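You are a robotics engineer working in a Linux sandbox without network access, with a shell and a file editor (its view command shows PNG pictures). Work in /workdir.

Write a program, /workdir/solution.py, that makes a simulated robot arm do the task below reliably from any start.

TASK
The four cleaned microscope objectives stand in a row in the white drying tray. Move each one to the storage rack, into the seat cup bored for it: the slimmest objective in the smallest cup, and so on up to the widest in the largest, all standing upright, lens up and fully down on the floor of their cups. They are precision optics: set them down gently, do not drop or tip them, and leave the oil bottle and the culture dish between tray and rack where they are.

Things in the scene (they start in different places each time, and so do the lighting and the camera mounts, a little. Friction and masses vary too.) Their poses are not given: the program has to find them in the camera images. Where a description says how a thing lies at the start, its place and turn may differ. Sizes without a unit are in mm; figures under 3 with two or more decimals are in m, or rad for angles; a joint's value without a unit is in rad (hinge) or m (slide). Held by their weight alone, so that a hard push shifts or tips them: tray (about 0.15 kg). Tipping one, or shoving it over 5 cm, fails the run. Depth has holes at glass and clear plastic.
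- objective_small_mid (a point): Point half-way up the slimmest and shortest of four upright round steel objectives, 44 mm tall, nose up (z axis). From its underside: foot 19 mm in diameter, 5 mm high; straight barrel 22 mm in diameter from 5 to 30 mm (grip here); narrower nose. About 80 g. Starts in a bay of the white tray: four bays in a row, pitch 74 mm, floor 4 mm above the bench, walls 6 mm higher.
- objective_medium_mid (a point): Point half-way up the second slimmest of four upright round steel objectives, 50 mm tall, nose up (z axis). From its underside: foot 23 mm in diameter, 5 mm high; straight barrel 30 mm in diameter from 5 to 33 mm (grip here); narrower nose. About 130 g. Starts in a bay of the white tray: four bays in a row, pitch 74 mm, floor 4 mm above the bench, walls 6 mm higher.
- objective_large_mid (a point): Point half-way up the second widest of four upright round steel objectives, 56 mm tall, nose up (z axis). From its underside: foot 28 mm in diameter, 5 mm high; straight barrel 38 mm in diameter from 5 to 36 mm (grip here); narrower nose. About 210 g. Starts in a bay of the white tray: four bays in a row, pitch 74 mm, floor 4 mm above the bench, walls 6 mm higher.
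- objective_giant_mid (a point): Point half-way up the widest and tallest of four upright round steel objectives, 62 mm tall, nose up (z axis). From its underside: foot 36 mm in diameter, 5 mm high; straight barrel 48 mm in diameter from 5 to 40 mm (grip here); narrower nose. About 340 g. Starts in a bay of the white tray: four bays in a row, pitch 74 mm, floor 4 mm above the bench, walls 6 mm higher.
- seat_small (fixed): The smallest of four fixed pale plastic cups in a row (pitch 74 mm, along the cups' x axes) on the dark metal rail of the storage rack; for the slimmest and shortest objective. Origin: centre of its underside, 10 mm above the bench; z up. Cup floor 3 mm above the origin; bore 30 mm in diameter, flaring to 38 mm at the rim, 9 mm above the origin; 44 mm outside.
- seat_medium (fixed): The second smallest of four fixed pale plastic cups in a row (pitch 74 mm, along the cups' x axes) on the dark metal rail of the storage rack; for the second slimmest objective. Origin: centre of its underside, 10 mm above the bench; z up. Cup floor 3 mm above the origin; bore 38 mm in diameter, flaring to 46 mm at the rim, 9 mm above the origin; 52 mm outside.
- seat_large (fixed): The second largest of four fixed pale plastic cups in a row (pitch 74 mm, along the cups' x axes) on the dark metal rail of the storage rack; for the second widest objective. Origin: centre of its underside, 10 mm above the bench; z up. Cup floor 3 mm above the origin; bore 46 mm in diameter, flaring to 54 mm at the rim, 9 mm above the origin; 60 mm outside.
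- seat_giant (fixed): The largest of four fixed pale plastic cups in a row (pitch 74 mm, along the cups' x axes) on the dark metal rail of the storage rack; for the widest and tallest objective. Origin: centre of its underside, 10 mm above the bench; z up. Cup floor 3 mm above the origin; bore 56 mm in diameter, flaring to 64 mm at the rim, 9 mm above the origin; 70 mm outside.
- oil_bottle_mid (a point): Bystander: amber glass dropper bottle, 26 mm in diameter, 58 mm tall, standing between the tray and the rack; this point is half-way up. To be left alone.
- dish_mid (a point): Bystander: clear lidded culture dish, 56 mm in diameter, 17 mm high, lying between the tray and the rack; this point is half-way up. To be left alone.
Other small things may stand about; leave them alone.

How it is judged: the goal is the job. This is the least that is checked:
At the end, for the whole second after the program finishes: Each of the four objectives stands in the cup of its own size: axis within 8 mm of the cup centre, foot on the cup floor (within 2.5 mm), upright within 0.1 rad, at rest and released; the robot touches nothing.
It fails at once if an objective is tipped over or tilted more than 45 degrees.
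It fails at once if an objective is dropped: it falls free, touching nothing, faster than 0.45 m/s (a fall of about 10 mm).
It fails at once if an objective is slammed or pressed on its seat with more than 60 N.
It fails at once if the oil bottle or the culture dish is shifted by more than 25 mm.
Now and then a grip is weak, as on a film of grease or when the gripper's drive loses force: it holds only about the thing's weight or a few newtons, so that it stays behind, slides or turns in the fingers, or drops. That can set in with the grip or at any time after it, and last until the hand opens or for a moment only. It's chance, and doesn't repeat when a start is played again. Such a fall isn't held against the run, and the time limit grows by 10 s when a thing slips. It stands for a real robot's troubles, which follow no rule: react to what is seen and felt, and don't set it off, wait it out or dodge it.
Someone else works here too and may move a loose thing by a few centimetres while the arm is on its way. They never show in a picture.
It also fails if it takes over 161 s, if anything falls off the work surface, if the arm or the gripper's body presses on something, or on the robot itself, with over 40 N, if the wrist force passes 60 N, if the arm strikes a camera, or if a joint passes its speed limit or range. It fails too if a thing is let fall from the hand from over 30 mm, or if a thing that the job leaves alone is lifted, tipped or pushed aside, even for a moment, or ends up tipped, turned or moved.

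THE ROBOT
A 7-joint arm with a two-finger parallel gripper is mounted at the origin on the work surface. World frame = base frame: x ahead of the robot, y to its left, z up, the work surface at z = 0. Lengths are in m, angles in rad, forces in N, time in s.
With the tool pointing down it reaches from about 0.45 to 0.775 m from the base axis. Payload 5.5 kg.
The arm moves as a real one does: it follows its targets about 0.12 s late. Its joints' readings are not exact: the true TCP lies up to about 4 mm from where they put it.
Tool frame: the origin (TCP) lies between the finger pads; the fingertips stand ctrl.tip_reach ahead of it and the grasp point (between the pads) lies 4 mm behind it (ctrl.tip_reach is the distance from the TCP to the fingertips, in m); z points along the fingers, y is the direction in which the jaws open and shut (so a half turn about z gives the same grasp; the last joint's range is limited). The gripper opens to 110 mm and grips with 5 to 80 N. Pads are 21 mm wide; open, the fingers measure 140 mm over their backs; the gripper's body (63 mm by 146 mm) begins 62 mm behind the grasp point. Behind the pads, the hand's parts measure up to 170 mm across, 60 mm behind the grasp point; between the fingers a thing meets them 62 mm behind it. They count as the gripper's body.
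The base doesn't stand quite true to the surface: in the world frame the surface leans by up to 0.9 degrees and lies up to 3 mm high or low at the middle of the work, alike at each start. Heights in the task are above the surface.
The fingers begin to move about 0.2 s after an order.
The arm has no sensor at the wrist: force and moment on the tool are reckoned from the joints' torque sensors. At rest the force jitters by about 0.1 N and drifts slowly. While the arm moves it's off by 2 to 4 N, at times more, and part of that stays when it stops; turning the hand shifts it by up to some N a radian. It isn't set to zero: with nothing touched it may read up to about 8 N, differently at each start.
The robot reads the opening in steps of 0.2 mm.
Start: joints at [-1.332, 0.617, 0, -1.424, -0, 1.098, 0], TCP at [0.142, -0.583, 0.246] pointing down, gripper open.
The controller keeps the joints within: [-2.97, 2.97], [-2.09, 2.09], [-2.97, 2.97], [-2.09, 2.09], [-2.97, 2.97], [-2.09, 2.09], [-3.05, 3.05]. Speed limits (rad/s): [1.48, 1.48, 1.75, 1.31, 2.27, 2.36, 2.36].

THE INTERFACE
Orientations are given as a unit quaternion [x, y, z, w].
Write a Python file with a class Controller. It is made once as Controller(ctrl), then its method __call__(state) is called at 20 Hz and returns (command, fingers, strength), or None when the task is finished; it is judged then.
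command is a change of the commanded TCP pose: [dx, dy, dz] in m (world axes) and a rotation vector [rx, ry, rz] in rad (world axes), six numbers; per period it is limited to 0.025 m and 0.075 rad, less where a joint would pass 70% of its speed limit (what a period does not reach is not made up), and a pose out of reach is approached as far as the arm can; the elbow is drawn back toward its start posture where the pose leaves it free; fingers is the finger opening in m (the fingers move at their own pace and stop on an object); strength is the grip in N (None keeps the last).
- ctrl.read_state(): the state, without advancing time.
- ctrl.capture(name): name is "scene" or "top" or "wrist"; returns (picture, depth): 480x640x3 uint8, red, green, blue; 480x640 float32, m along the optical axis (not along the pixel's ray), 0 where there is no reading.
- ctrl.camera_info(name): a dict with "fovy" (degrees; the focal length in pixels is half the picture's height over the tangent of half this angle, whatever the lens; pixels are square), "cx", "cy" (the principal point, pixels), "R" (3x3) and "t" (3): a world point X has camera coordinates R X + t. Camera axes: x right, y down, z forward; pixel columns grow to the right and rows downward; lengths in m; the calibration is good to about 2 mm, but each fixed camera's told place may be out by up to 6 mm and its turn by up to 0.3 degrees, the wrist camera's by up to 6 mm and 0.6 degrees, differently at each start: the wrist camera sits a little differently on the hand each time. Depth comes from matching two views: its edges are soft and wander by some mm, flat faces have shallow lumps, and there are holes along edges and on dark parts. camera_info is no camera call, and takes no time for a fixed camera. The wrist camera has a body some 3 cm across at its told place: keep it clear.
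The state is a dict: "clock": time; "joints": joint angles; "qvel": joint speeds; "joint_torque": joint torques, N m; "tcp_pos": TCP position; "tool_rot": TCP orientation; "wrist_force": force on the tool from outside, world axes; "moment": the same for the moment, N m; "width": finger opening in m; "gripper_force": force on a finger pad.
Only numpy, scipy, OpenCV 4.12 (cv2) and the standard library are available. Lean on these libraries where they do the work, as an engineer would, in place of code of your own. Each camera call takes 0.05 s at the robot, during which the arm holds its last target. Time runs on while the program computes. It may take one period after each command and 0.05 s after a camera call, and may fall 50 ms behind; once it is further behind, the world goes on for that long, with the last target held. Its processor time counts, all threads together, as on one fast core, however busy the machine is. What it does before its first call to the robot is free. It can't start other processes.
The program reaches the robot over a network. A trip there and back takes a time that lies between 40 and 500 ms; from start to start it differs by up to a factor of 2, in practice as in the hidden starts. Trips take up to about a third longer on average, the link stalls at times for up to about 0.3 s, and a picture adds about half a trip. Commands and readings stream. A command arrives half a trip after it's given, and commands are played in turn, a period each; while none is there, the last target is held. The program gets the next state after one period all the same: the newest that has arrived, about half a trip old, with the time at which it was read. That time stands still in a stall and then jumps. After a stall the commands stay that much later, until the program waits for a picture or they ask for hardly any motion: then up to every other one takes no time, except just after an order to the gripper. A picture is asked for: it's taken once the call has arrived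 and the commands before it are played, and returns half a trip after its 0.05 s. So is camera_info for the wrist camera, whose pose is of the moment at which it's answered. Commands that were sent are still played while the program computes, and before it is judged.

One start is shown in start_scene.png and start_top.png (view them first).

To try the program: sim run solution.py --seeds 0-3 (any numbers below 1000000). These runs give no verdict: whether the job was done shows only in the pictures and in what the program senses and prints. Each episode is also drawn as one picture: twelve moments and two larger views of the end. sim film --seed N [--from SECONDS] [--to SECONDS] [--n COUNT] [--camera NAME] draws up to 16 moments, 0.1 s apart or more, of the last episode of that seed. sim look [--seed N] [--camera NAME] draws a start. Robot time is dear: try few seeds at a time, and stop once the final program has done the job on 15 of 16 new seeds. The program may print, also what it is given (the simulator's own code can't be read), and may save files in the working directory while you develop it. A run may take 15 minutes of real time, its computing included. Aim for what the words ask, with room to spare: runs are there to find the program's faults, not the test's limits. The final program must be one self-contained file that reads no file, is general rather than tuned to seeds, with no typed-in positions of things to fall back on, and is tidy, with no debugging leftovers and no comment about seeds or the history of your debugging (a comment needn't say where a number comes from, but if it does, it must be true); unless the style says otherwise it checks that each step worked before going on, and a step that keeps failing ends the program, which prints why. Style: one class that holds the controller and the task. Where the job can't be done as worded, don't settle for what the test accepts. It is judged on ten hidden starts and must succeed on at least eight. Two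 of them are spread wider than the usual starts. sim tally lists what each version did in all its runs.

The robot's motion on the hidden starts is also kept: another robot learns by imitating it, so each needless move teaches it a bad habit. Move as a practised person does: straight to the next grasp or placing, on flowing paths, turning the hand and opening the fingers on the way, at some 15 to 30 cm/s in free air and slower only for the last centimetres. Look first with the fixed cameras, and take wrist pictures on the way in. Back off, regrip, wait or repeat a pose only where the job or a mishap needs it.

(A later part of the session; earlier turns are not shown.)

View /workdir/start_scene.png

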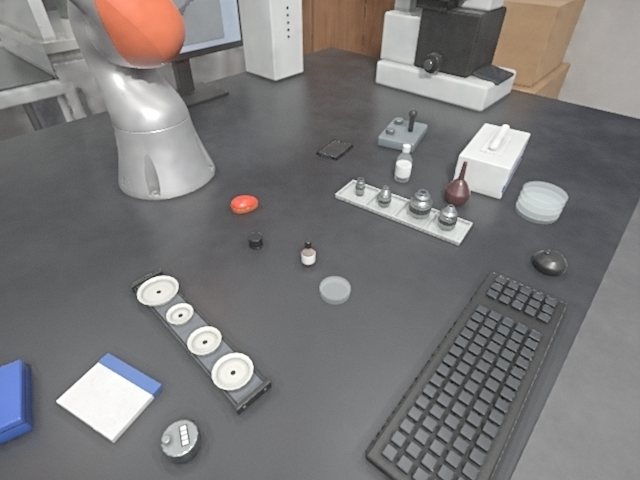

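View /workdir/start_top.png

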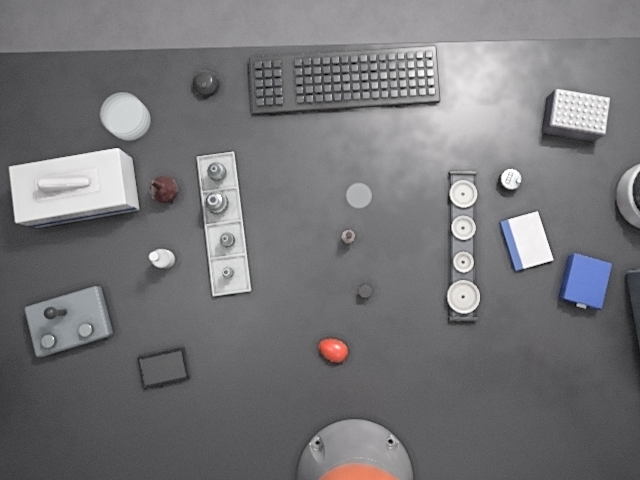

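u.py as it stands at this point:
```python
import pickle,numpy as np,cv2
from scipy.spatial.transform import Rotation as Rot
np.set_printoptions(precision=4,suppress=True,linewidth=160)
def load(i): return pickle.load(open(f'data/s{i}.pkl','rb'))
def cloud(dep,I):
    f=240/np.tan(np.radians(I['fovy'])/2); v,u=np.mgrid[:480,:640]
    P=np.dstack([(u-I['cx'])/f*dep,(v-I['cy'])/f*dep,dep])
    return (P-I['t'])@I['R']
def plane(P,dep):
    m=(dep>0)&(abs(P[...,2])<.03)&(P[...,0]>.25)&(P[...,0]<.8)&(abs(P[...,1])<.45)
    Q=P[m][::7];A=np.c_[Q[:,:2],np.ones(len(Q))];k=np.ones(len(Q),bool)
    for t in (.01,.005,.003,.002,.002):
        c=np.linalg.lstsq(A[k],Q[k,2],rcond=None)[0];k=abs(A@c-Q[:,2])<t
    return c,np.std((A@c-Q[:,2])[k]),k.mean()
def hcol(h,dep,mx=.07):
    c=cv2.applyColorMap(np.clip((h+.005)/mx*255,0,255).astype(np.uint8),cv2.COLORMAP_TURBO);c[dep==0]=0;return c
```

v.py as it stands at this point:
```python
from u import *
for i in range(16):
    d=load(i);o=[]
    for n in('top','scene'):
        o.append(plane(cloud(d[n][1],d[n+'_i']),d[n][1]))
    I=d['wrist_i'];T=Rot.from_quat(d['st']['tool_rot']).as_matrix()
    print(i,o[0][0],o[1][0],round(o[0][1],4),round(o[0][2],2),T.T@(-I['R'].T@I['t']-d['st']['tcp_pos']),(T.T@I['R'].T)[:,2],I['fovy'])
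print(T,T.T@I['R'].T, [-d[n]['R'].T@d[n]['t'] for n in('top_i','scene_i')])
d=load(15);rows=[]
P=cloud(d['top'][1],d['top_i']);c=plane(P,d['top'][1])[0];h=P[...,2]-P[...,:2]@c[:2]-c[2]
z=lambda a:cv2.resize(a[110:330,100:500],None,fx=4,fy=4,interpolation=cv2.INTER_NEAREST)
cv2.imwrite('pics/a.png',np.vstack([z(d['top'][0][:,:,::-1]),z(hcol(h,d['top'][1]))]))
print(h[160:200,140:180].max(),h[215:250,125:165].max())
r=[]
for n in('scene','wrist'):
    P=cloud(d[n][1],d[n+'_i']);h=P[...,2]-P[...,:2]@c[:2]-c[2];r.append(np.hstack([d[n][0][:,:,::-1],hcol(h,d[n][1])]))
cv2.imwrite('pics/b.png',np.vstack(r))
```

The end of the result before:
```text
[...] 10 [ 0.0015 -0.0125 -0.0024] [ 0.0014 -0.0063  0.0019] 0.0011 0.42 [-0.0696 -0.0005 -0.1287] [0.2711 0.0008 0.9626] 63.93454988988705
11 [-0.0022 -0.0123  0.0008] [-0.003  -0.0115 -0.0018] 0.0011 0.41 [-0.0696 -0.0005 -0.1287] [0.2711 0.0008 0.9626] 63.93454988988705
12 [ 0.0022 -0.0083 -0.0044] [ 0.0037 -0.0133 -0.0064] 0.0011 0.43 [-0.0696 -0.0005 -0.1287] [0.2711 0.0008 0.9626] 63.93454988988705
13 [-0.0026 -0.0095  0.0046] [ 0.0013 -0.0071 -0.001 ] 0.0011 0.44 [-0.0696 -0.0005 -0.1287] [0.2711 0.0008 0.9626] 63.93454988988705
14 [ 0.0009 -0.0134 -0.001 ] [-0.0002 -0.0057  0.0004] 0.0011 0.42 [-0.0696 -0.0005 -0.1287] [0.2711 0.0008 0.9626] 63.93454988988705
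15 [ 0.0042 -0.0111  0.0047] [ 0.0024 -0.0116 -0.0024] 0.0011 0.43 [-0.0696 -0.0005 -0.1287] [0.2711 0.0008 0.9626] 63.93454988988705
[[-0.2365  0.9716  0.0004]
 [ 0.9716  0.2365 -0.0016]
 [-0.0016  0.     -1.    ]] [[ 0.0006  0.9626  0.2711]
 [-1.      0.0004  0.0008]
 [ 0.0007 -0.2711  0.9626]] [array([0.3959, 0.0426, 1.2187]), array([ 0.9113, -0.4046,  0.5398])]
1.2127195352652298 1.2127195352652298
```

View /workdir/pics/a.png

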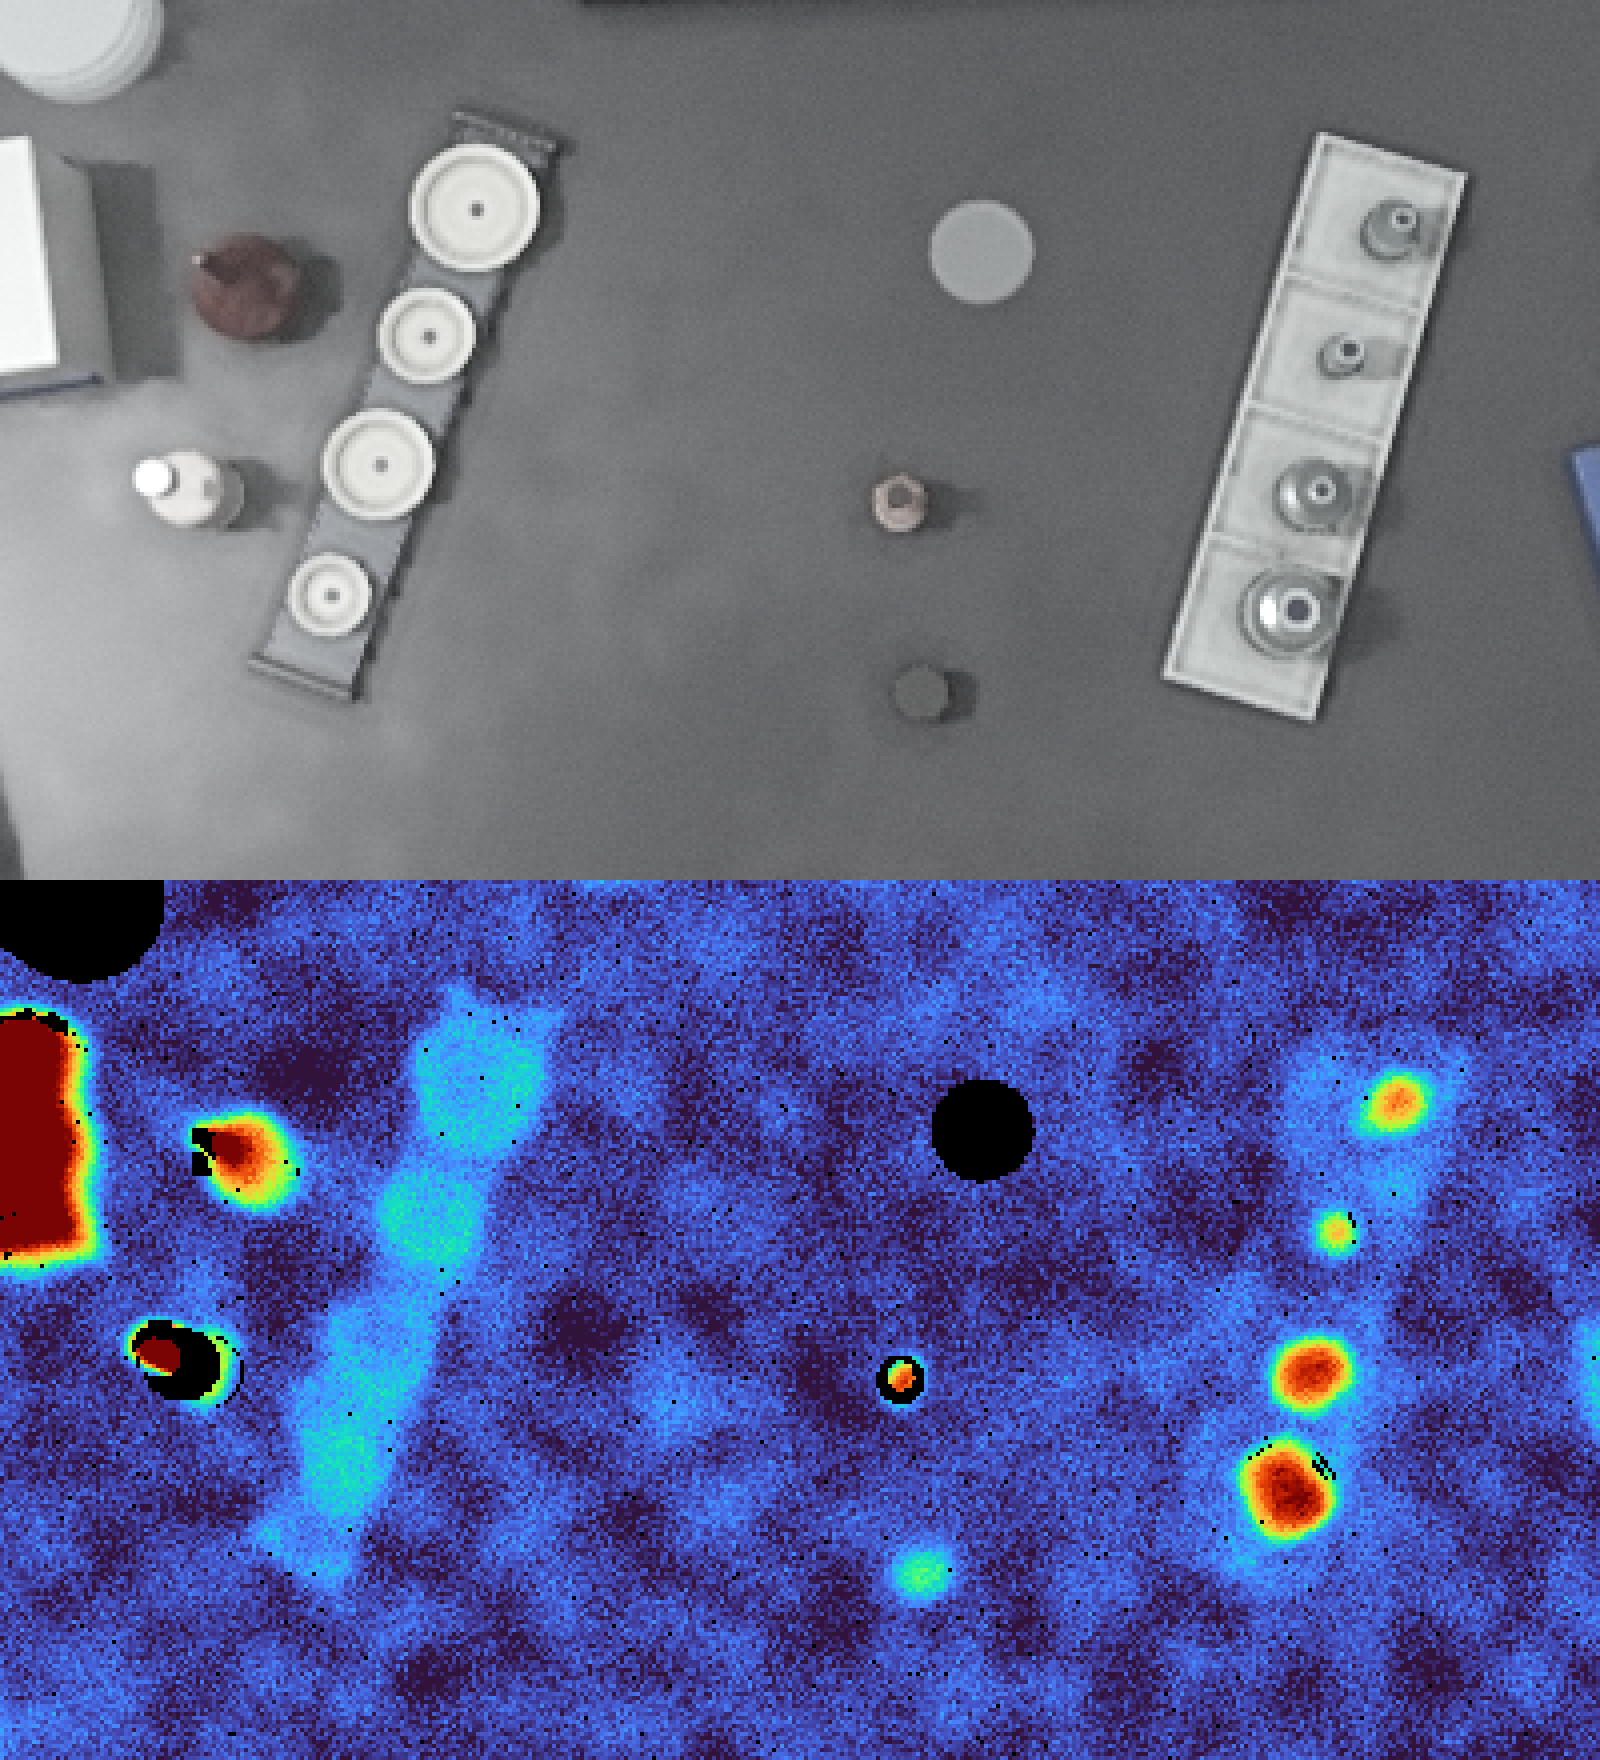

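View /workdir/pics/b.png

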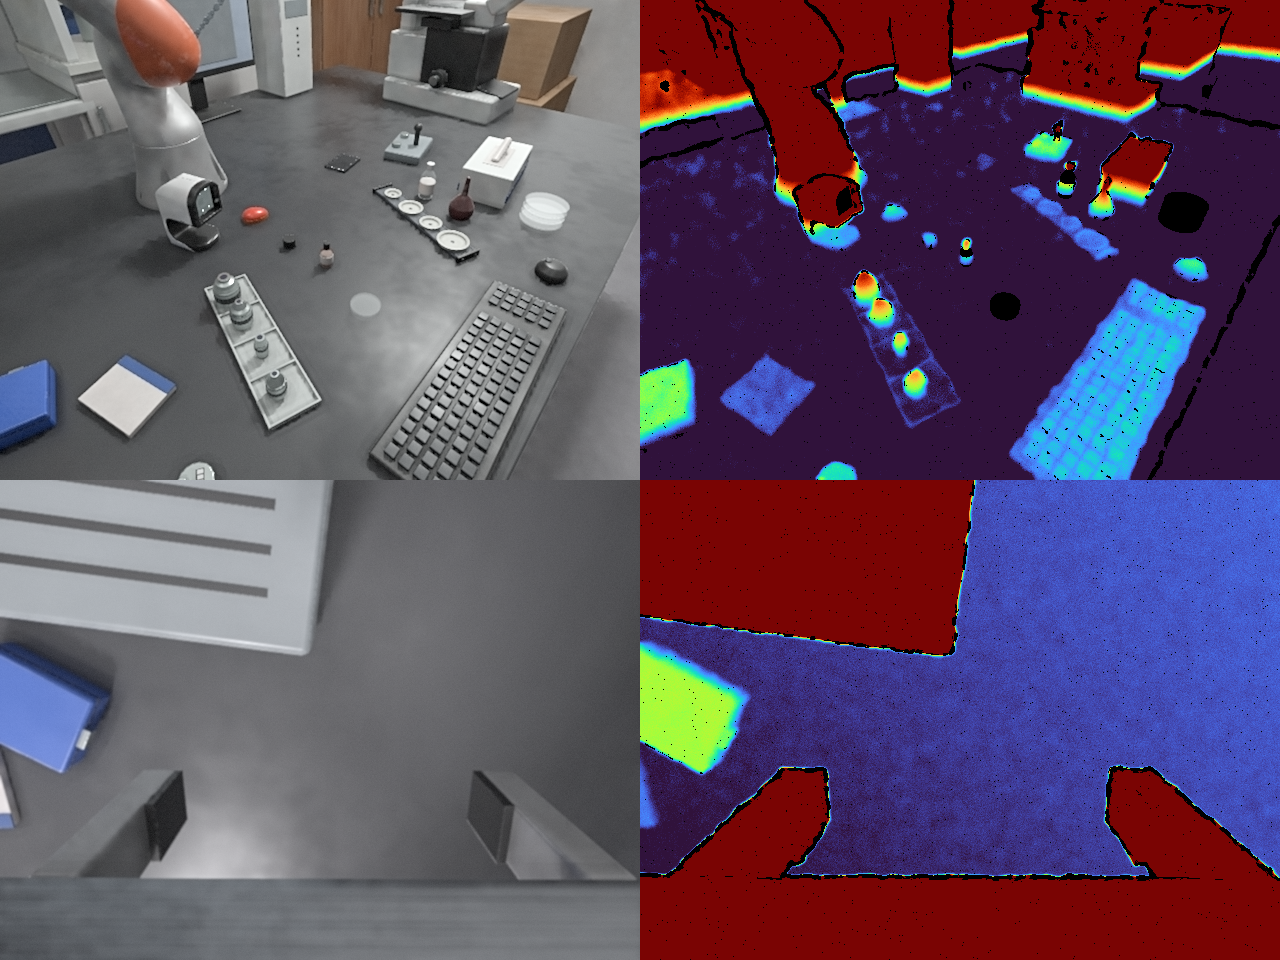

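```bash
cd /workdir; cat > v.py <<'E'
from u import *
rows=[]
for i in range(16):
    d=load(i);im,dep=d['wrist'];T=Rot.from_quat(d['st']['tool_rot']).as_matrix()
    P=(cloud(dep,d['wrist_i'])-d['st']['tcp_pos'])@T*1000
    o=[]
    for s in(1,-1):
        m=(dep>0)&(P[...,2]<25)&(P[...,2]>-45)&(P[...,1]*s>0)
        Q=P[m];o+=[np.percentile(Q[:,0],25),s*np.percentile(Q[:,1]*s,8),np.percentile(Q[:,2],99)]
    b=(dep>0)&(P[...,2]<-50)
    print(i,np.round(o,1),np.median(P[b][:,0]),np.percentile(P[b][:,2],99))
    if i<4:
        rows.append(cv2.resize(im[270:430,:,::-1],None,fx=2.5,fy=2.5,interpolation=cv2.INTER_CUBIC))
    if i==0:
        m=(dep>0)&(P[...,2]<25);Q=P[m];c=np.zeros((1300,1600,3),np.uint8)
        col=np.clip(im[m].astype(int)*2+40,0,255)
        c[np.clip((Q[:,2]*9+800).astype(int),0,1299),np.clip((Q[:,1]*9+800).astype(int),0,1599)]=col
        c[np.clip((Q[:,0]*9+1180).astype(int),0,1299),np.clip((Q[:,1]*9+800).astype(int),0,1599)]=col
        c[np.clip((Q[:,2]*9+800).astype(int),0,1299),np.clip((Q[:,0]*9+800).astype(int),0,1599)]=(0,255,0)
        cv2.imwrite('pics/b.png',c)
cv2.imwrite('pics/a.png',np.vstack(rows))
for i in (15,3,8,5,0):
  d=load(i)
  for n in('top','scene'):
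    P=cloud(d[n][1],d[n+'_i']);c=plane(P,d[n][1])[0];h=P[...,2]-P[...,:2]@c[:2]-c[2]
    m=(d[n][1]>0)&(h>.068)&(P[...,0]>.1)&(P[...,0]<.9)&(abs(P[...,1])<.7)
    k,l=cv2.connectedComponents(m.astype(np.uint8))
    print(i,n,[(np.round(P[l==j][:,:2].mean(0),3).tolist(),round(h[l==j].max(),3).item()) for j in range(1,k) if (l==j).sum()>5])
E
python3 v.py
```

View /workdir/pics/a.png

View /workdir/pics/b.png

```text
0 [ -7.7  52.4  12.4  -8.1 -57.7  12.8] -21.639257468672692 -51.3953640467175
1 [ -6.7  53.8  14.6  -6.1 -56.5  14.7] -20.00712658053996 -57.61919662773853
2 [-11.   54.3  14.7 -11.1 -56.   13.7] -24.973661571277905 -52.15209457739036
3 [ -8.5  58.3  13.6  -9.  -51.6  13.1] -22.600329021425665 -52.8378197341034
4 [-12.3  53.9  18.  -12.9 -55.3  16.8] -26.18934001722748 -60.40540625973982
5 [-10.8  52.2  11.7 -11.1 -57.5  12.8] -24.765864922428875 -51.455605901903894
6 [-15.6  52.6  16.8 -15.1 -57.1  15.9] -28.807008141028266 -61.54855468356005
7 [-10.1  56.3  13.6 -11.  -54.3  13.5] -24.683016367708067 -60.11765169963119
8 [-10.1  56.4  11.5  -9.5 -53.3  11.6] -23.47074858327845 -52.3291246715112
9 [ -7.6  57.9  16.4  -7.8 -51.8  16.3] -21.322217591922723 -59.36252836587766
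10 [-11.1  51.8  12.8 -11.2 -58.   14.6] -24.352876148650562 -51.96237748280845
11 [ -6.2  52.9  16.2  -6.1 -57.6  16.6] -19.871140423996906 -59.09826385571859
12 [-13.3  54.4  12.4 -12.9 -55.2  12.8] -26.751883356288754 -51.69002010591818
13 [-12.4  59.4  12.8 -12.3 -50.2  13.2] -26.39570066282149 -51.76555654146422
14 [ -8.6  52.8  12.5  -8.3 -57.   14.3] -21.964293089917323 -51.8923930007096
15 [-11.   51.1  11.9 -10.8 -58.3  11.6] -24.260023079823156 -51.645148213218015
15 top [([0.623, 0.576], 0.118), ([0.585, -0.595], 0.092), ([0.632, 0.378], 0.084), ([0.525, 0.406], 0.095), ([0.398, -0.592], 0.083), ([0.365, 0.609], 0.096), ([0.25, -0.096], 0.163), ([0.104, 0.004], 0.108), ([0.128, 0.013], 0.391)]
15 scene [([0.112, -0.008], 0.454), ([0.352, 0.615], 0.083), ([0.626, 0.545], 0.113), ([0.509, 0.418], 0.089), ([0.11, -0.027], 0.104), ([0.111, 0.003], 0.086), ([0.257, -0.116], 0.161), ([0.443, -0.167], 0.069)]
3 top [([0.611, 0.583], 0.124), ([0.578, -0.594], 0.097), ([0.585, 0.386], 0.087), ([0.495, 0.389], 0.093), ([0.387, -0.589], 0.092), ([0.358, 0.613], 0.098), ([0.24, -0.089], 0.165), ([0.121, 0.018], 0.392)]
3 scene [([0.118, -0.019], 0.438), ([0.357, 0.613], 0.092), ([0.628, 0.545], 0.115), ([0.493, 0.392], 0.092), ([0.113, -0.036], 0.111), ([0.11, -0.002], 0.102), ([0.264, -0.119], 0.163), ([0.58, 0.397], 0.083)]
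8 top [([0.621, 0.565], 0.119), ([0.687, 0.238], 0.086), ([0.58, -0.612], 0.102), ([0.492, 0.376], 0.093), ([0.322, -0.607], 0.121), ([0.36, 0.602], 0.098), ([0.102, -0.012], 0.081), ([0.125, 0.011], 0.38)]
8 scene [([0.123, -0.024], 0.449), ([0.364, 0.604], 0.089), ([0.638, 0.538], 0.115), ([0.105, -0.004], 0.109), ([0.491, 0.386], 0.088), ([0.688, 0.248], 0.092)]
5 top [([0.613, 0.564], 0.118), ([0.584, -0.6], 0.093), ([0.6, 0.376], 0.084), ([0.491, 0.399], 0.097), ([0.379, -0.597], 0.096), ([0.353, 0.603], 0.094), ([0.246, -0.102], 0.167), ([0.102, -0.019], 0.087)]
5 scene [([0.116, -0.017], 0.441), ([0.352, 0.613], 0.086), ([0.628, 0.55], 0.114), ([0.489, 0.403], 0.089), ([0.256, -0.112], 0.161), ([0.596, 0.387], 0.083)]
0 top [([0.623, 0.561], 0.123), ([0.588, -0.596], 0.092), ([0.612, 0.405], 0.084), ([0.469, 0.394], 0.095), ([0.4, -0.596], 0.077), ([0.366, 0.605], 0.096), ([0.102, -0.002], 0.105), ([0.131, 0.018], 0.368), ([0.116, -0.022], 0.339)]
0 scene [([0.117, -0.013], 0.427), ([0.349, 0.614], 0.092), ([0.627, 0.547], 0.117), ([0.458, 0.4], 0.091)]
```

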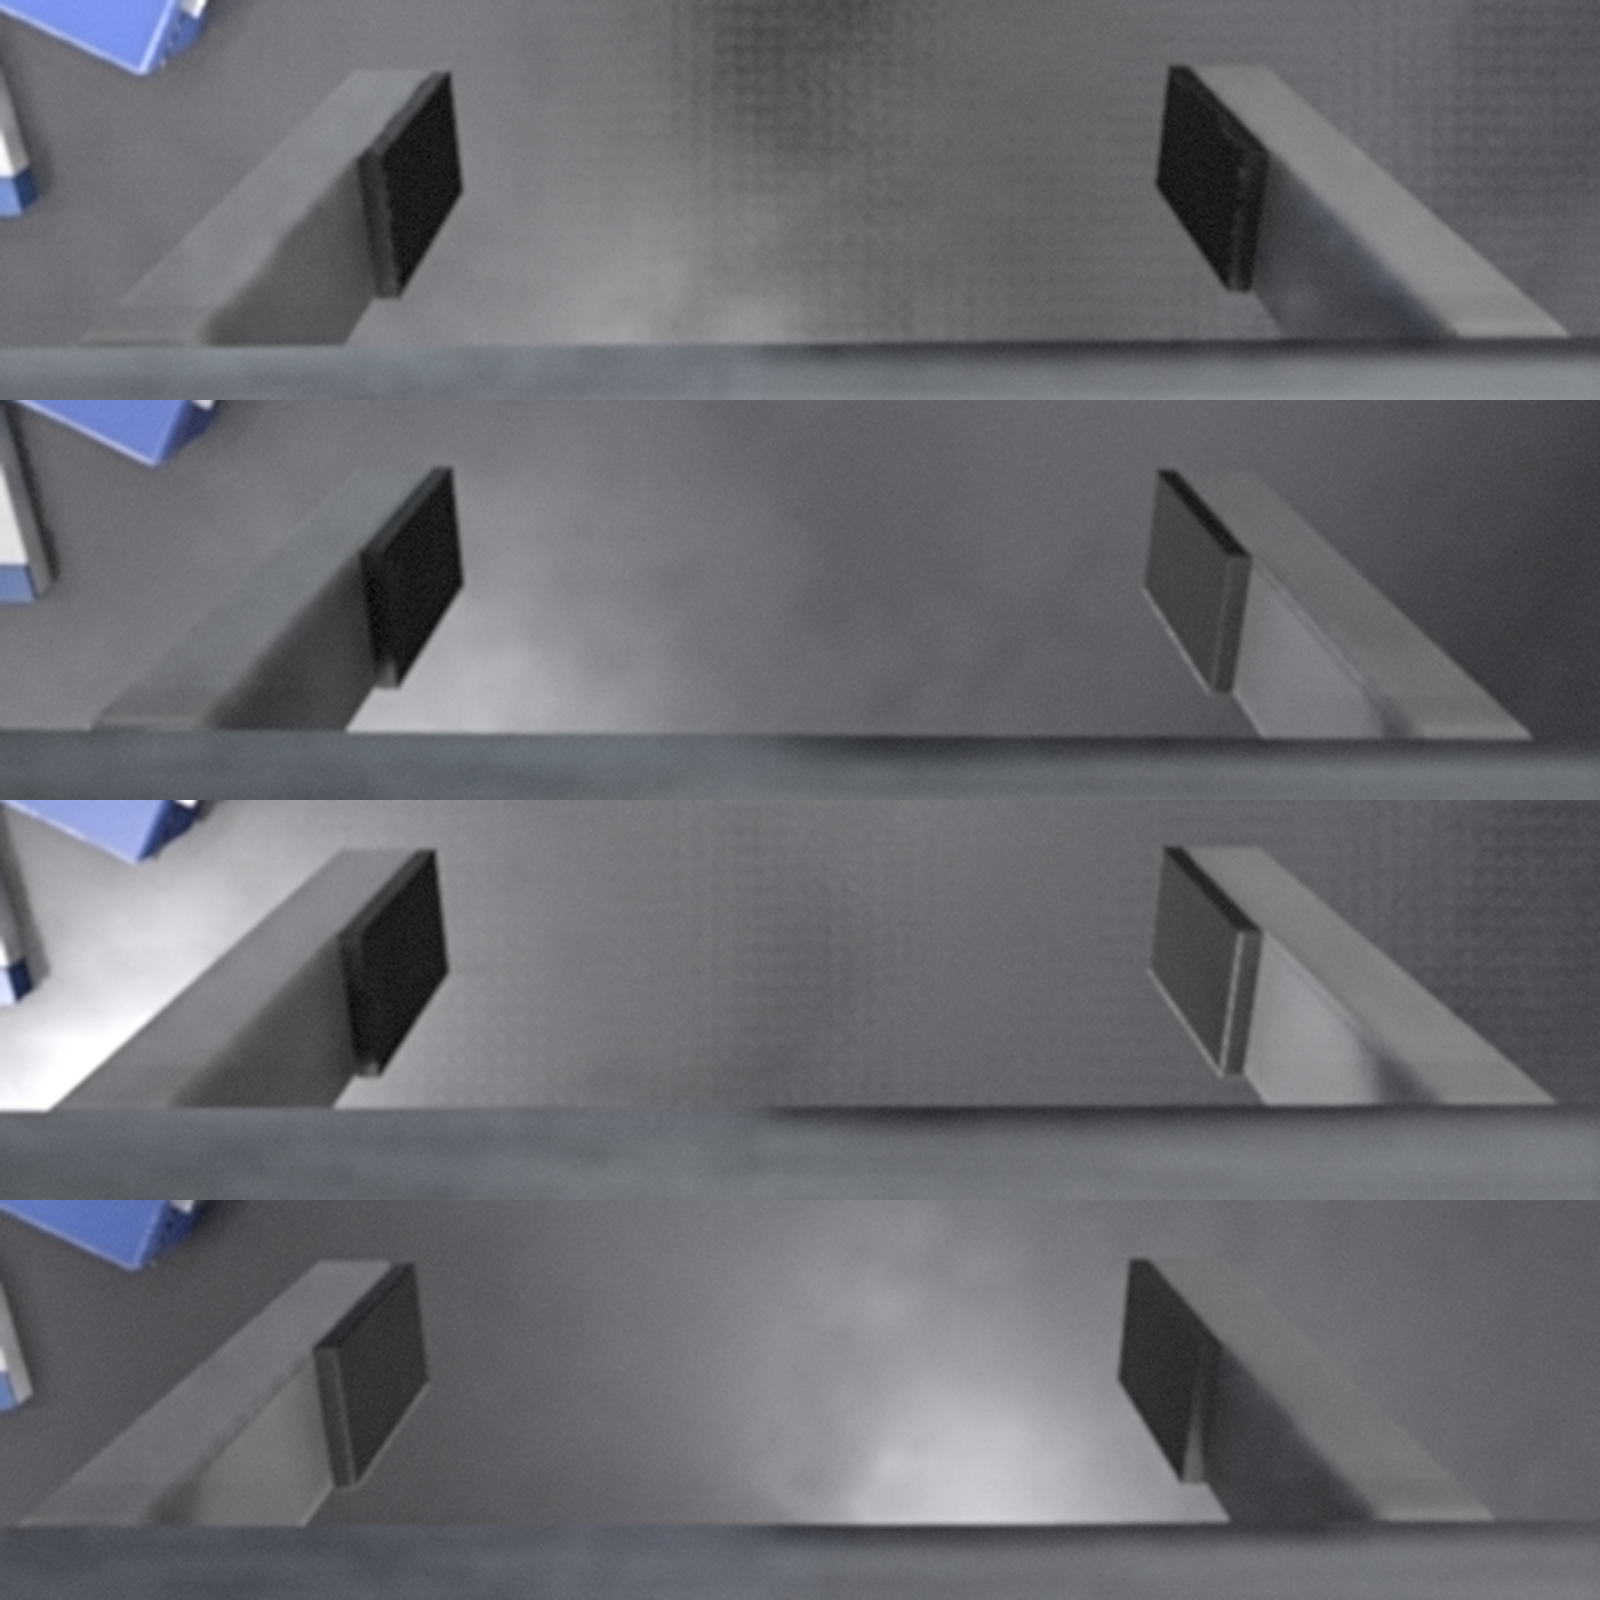

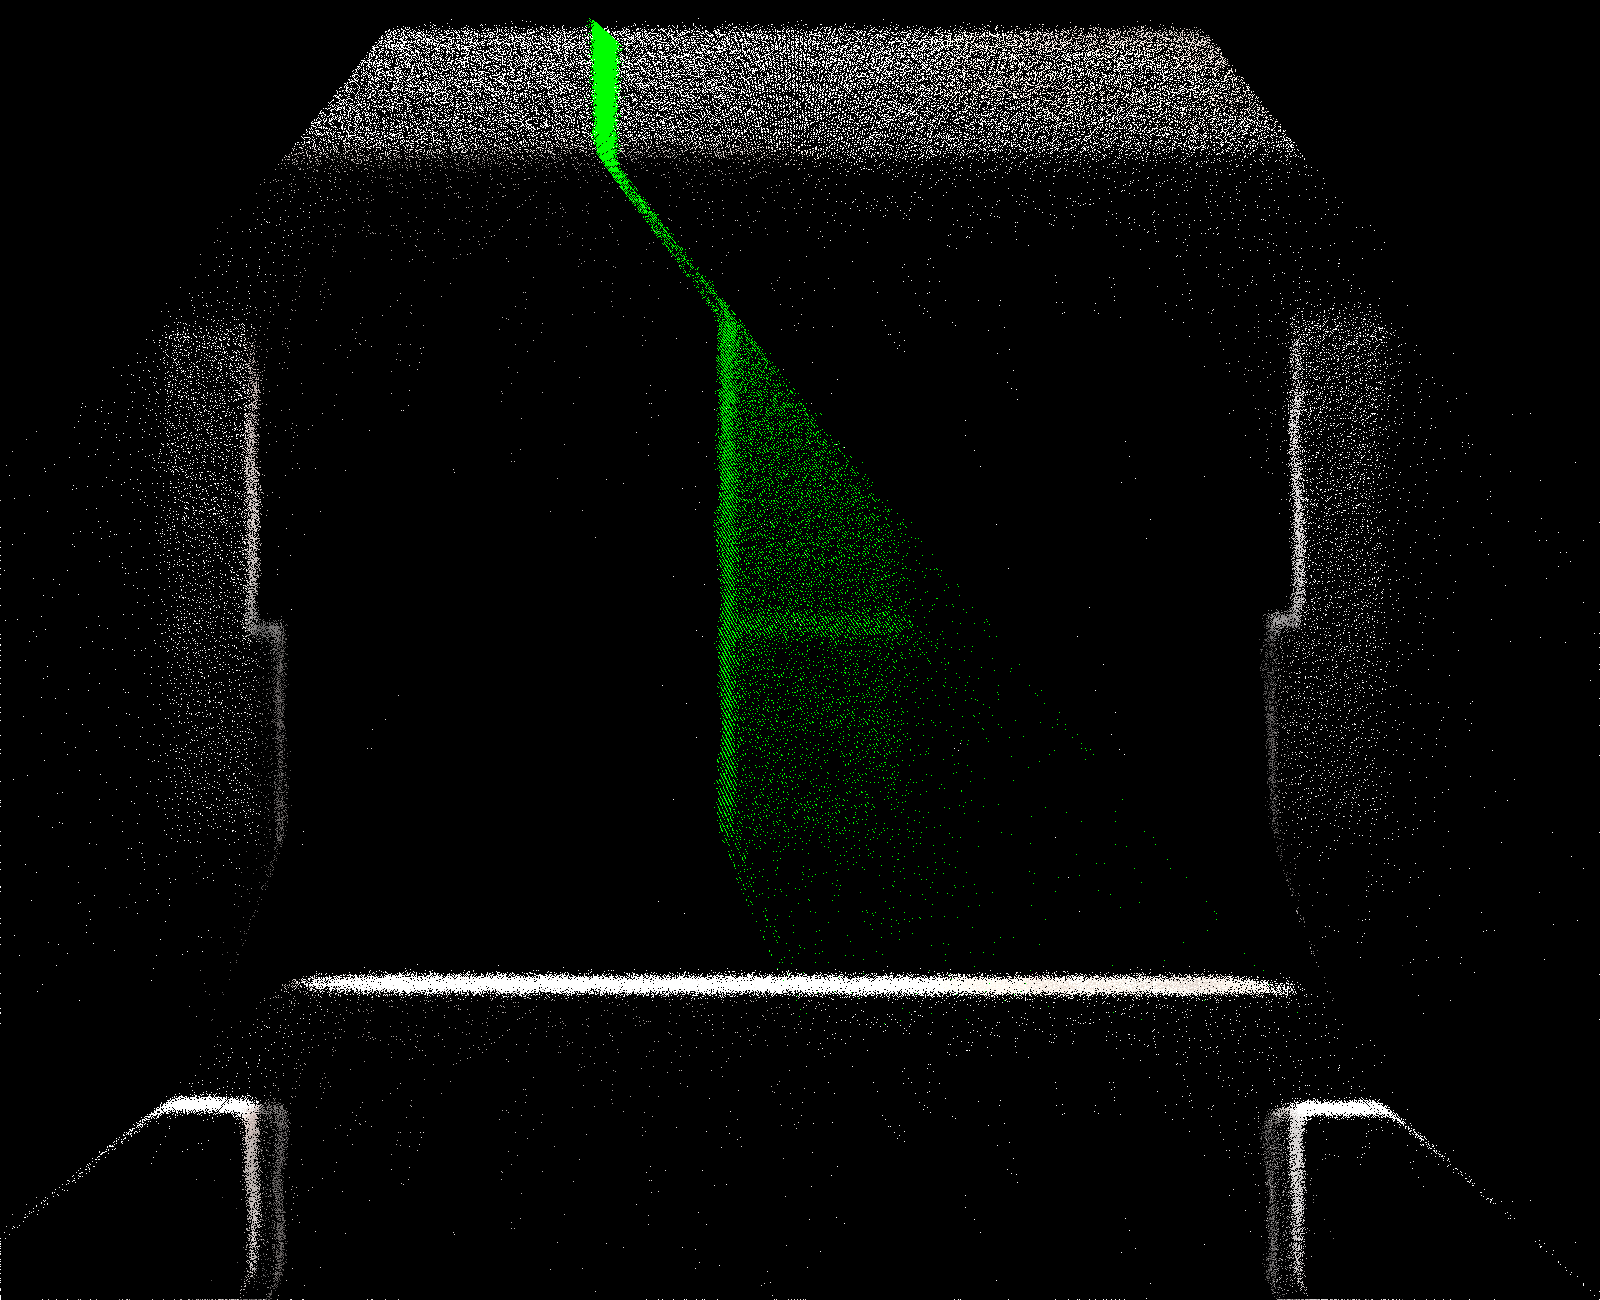

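```bash
cd /workdir; cat > base.py <<'E'
import itertools
import cv2
import numpy as np
from scipy import ndimage, optimize
from scipy.spatial.transform import Rotation as Rot
CUP_R=np.array([.022,.026,.030,.035]);PITCH=.074
RAD=np.array([.011,.015,.019,.024]);H=np.array([.044,.05,.056,.062])
def focal(c): return 240/np.tan(np.radians(c['fovy'])/2)
def cloud(dep,I):
    f=focal(I); v,u=np.mgrid[:480,:640]
    P=np.dstack([(u-I['cx'])/f*dep,(v-I['cy'])/f*dep,dep])
    P=(P-I['t'])@I['R'];P[dep==0]=np.nan;return P
def project(P,c):
    Q=P@c['R'].T+c['t'];return Q[...,:2]/Q[...,2:]*focal(c)+[c['cx'],c['cy']]
def plane(P):
    Q=P[::4,::4].reshape(-1,3);Q=Q[(abs(Q[:,2])<.03)&(np.hypot(Q[:,0],Q[:,1])<.85)]
    A=np.c_[Q[:,:2],np.ones(len(Q))];k=np.ones(len(Q),bool)
    for t in (.012,.008,.006,.006,.006):
        c=np.linalg.lstsq(A[k],Q[k,2],rcond=None)[0];k=abs(A@c-Q[:,2])<t
    return c
def cups(im,cam,pl):
    s=.002
    G=np.stack(np.meshgrid(np.arange(.2,.9,s),np.arange(-.65,.65,s),indexing='ij'),-1)
    uv=project(np.dstack([G,G@pl[:2]+pl[2]+.018]),cam).astype(np.float32)
    g=cv2.remap(im.min(2).astype(np.float32),uv,None,cv2.INTER_LINEAR,borderMode=cv2.BORDER_REPLICATE)
    gr=np.array(np.gradient(cv2.GaussianBlur(g,(0,0),.7)));gr/=np.hypot(*gr)+15
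    o=np.mgrid[-21:22,-21:22]*s;r=np.hypot(*o)+1e-9;S=[]
    for R in CUP_R:
        w=np.exp(-.5*((r-R)/.0012)**2);w/=w.sum()
        S.append(sum(cv2.filter2D(gr[a],-1,-w*o[a]/r) for a in(0,1)))
    C=[]
    for m in S:
        ij=np.argwhere((m==ndimage.maximum_filter(m,15))&(m>.25));v=m[tuple(ij.T)];k=np.argsort(-v)[:5]
        C.append([(G[tuple(ij[a])],v[a]) for a in k])
    best=max(itertools.product(*C),key=lambda c:sum(v for _,v in c)-100*rowerr(np.array([p for p,_ in c])))
    return np.array([p for p,_ in best]),[v for _,v in best]
def rowerr(p):
    p=p-p.mean(0);ax=np.linalg.svd(p)[2][0];p=p[np.argsort(p@ax)]
    return np.linalg.norm(p-np.outer(np.arange(4)-1.5,ax)*PITCH,axis=1).max()
def objs(im,P,pl):
    h=P[...,2]-P[...,:2]@pl[:2]-pl[2]
    l,n=ndimage.label(ndimage.binary_closing(h>.024));B=[]
    for j,sl in enumerate(ndimage.find_objects(l),1):
        sl=tuple(slice(max(a.start-8,0),a.stop+8) for a in sl);m=l[sl]==j
        if not 20<m.sum()<800 or np.nanmax(h[sl][m])>.08: continue
        ring=ndimage.binary_dilation(m,iterations=7)&~ndimage.binary_dilation(m,iterations=3)
        B.append((np.nanmean(P[sl][m][:,:2],0),np.nanmean(h[sl][m])*m.sum(),np.median(im[sl].min(2)[ring]),m.sum()))
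    best=max(itertools.combinations(B,4),key=lambda c:min(b[2] for b in c)-3000*rowerr(np.array([b[0] for b in c])))
    return sorted(best,key=lambda b:b[1]),len(B)
def calib(dep,cam,st):
    T=Rot.from_quat(st['tool_rot']).as_matrix()
    Q=((cloud(dep,cam)-st['tcp_pos'])@T).reshape(-1,3);Q=Q[(Q[:,2]>-.045)&(Q[:,2]<.015)&(abs(Q[:,0])<.03)];o=[]
    for s in(1,-1):
        x,y,z=Q[Q[:,1]*s>0].T;y=y*s-st['width']/2
        fr=np.percentile(x,20);fr=np.median(x[abs(x-fr)<.0015])
        inner=(x>fr+.004)&(x<fr+.016)
        fa=np.median(y[inner&(abs(z+.004)<.005)])
        le=np.median(z[inner&(abs(y-fa-.0015)<.0006)&(abs(z+.016)<.009)])
        o.append([fr+.0105,s*fa,le+.016])
    return np.array(o)
E
cat > v.py <<'E'
from u import load
from base import *
import time
A=[]
for i in range(16):
    t=time.time();d=load(i);P=cloud(d['top'][1],d['top_i']);pl=plane(P)
    c,v=cups(d['top'][0],d['top_i'],pl);o,n=objs(d['top'][0],P,pl)
    o2,n=objs(d['top2'][0],cloud(d['top2'][1],d['top_i']),pl)
    op=np.array([b[0] for b in o])
    print(i,np.round(v,2),round(rowerr(c),4),round(rowerr(op),4),n,np.round([b[1] for b in o],1),np.round([b[1] for b in o2],1),np.array([b[2] for b in o]),np.hypot(*c.T).round(2),np.hypot(*op.T).round(2),round(time.time()-t,2))
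    A.append(calib(d['wrist'][1],d['wrist_i'],d['st']).ravel()*1000)
print(np.round(A,1),np.mean(A,0))
E
python3 v.py
```

```text
0 [0.69 0.68 0.7  0.72] 0.0009 0.0066 15 [ 2.2  6.3 11.  20.5] [ 2.4  8.   9.2 22.9] [203. 206. 188. 139.] [0.57 0.43 0.5  0.63] [0.59 0.44 0.52 0.66] 0.21
1 [0.71 0.71 0.71 0.73] 0.0009 0.0064 15 [ 2.5  5.2 12.9 21.6] [ 2.   5.7 11.2 17.8] [209. 213. 206. 168.] [0.7  0.48 0.55 0.63] [0.6  0.5  0.54 0.66] 0.17
2 [0.69 0.69 0.68 0.71] 0.0008 0.0087 15 [ 3.2  4.9  9.9 25. ] [ 3.   4.8 10.2 25. ] [188. 157. 182. 169.] [0.5  0.62 0.68 0.56] [0.45 0.56 0.5  0.61] 0.23
3 [0.7  0.69 0.73 0.73] 0.0008 0.0047 11 [ 2.5  5.5 12.1 20.9] [ 2.2  5.6 11.3 18.3] [213. 206. 204. 195.] [0.5  0.45 0.62 0.56] [0.52 0.66 0.57 0.61] 0.16
4 [0.69 0.7  0.68 0.69] 0.0006 0.0033 17 [ 2.9  7.5 11.4 22.5] [ 2.9  6.4 11.6 20.9] [217.  213.  204.5 197. ] [0.7  0.56 0.63 0.49] [0.43 0.48 0.6  0.54] 0.26
5 [0.66 0.67 0.71 0.71] 0.0008 0.0053 13 [ 3.4  6.  11.2 20.5] [ 3.3  5.3 10.7 20.8] [220. 218. 199. 221.] [0.56 0.49 0.7  0.63] [0.6  0.52 0.67 0.45] 0.16
6 [0.7  0.72 0.73 0.71] 0.0008 0.0058 13 [ 2.6  5.4  9.5 19.6] [ 3.2  5.2  9.5 20.2] [189.5 195.  184.  181. ] [0.43 0.54 0.6  0.48] [0.65 0.42 0.5  0.58] 0.17
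7 [0.7  0.69 0.72 0.74] 0.0006 0.0044 18 [ 2.6  5.2 11.9 25.7] [ 2.2  5.4 11.9 25.9] [207. 210. 197. 190.] [0.48 0.7  0.62 0.55] [0.56 0.7  0.63 0.48] 0.22
8 [0.69 0.72 0.71 0.74] 0.0008 0.0066 10 [ 2.7  6.3  9.6 21.7] [ 3.2  7.8  8.7 21.2] [174.5 174.  162.  157. ] [0.43 0.57 0.5  0.64] [0.47 0.68 0.53 0.6 ] 0.17
9 [0.7  0.7  0.7  0.71] 0.0006 0.0031 13 [ 2.5  5.  11.3 22.9] [ 2.7  4.6 12.6 23.4] [208.  201.5 195.  194. ] [0.62 0.56 0.51 0.46] [0.55 0.61 0.67 0.5 ] 0.16
10 [0.7  0.71 0.7  0.71] 0.0008 0.0072 14 [ 2.8  5.4 11.2 23.9] [ 2.1  4.5 12.3 22.7] [185. 175. 175. 176.] [0.72 0.57 0.49 0.64] [0.58 0.72 0.52 0.65] 0.21
11 [0.7  0.7  0.74 0.73] 0.0009 0.0075 13 [ 1.9  6.3 10.8 18.6] [ 1.6  4.5 10.4 17.4] [210.  202.  200.  188.5] [0.57 0.65 0.5  0.43] [0.52 0.67 0.62 0.56] 0.16
12 [0.68 0.7  0.71 0.73] 0.0009 0.0085 13 [ 3.1  4.3 11.1 20.2] [ 3.5  6.  11.2 21.2] [217. 210. 207. 197.] [0.59 0.65 0.54 0.7 ] [0.66 0.59 0.46 0.51] 0.21
13 [0.65 0.67 0.68 0.66] 0.0008 0.0067 18 [ 2.5  3.9 10.5 19.4] [ 2.2  5.8 11.4 16.9] [209.  197.5 200.  173.5] [0.57 0.72 0.5  0.64] [0.67 0.48 0.59 0.54] 0.24
14 [0.71 0.7  0.71 0.73] 0.0011 0.0104 16 [ 2.8  7.9  8.4 19.2] [ 3.6  6.9  9.6 20.8] [217. 200. 202. 205.] [0.46 0.54 0.61 0.68] [0.57 0.51 0.43 0.63] 0.21
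15 [0.6  0.69 0.65 0.7 ] 0.001 0.0069 16 [ 1.7  5.4 12.3 20.1] [ 1.7  4.3 10.6 20.4] [186.5 181.5 180.  177. ] [0.58 0.67 0.62 0.72] [0.62 0.7  0.54 0.48] 0.21
[[ 2.7 -2.8 -4.   2.3 -2.5 -2.8]
 [ 3.8 -1.1 -0.1  4.3 -1.3 -0.5]
 [-0.6 -0.9 -3.8 -0.7 -0.8 -3.1]
 [ 1.8  3.1 -2.9  1.5  3.5 -2.4]
 [-1.8 -1.1  2.3 -2.4 -0.2  2.6]
 [-0.5 -3.  -6.4 -0.7 -2.4 -5.9]
 [-5.1 -2.5  0.8 -4.6 -1.9  0.8]
 [ 0.3  1.1 -2.1 -0.6  0.9 -2.3]
 [ 0.3  1.2 -3.   0.9  1.7 -3.7]
 [ 2.8  2.7  0.7  2.6  3.3  1.4]
 [-0.7 -3.4 -3.5 -0.8 -3.1 -4.3]
 [ 4.2 -2.2  1.3  4.4 -2.3  0.4]
 [-2.9 -0.7 -5.9 -2.5  0.  -5.3]
 [-2.1  4.2 -6.  -1.9  4.7 -5.8]
 [ 1.8 -2.3 -3.   2.1 -1.8 -2.4]
 [-0.7 -4.1 -4.3 -0.4 -3.2 -4.9]] [ 0.2085 -0.7444 -2.5131  0.2136 -0.3388 -2.3753]
```

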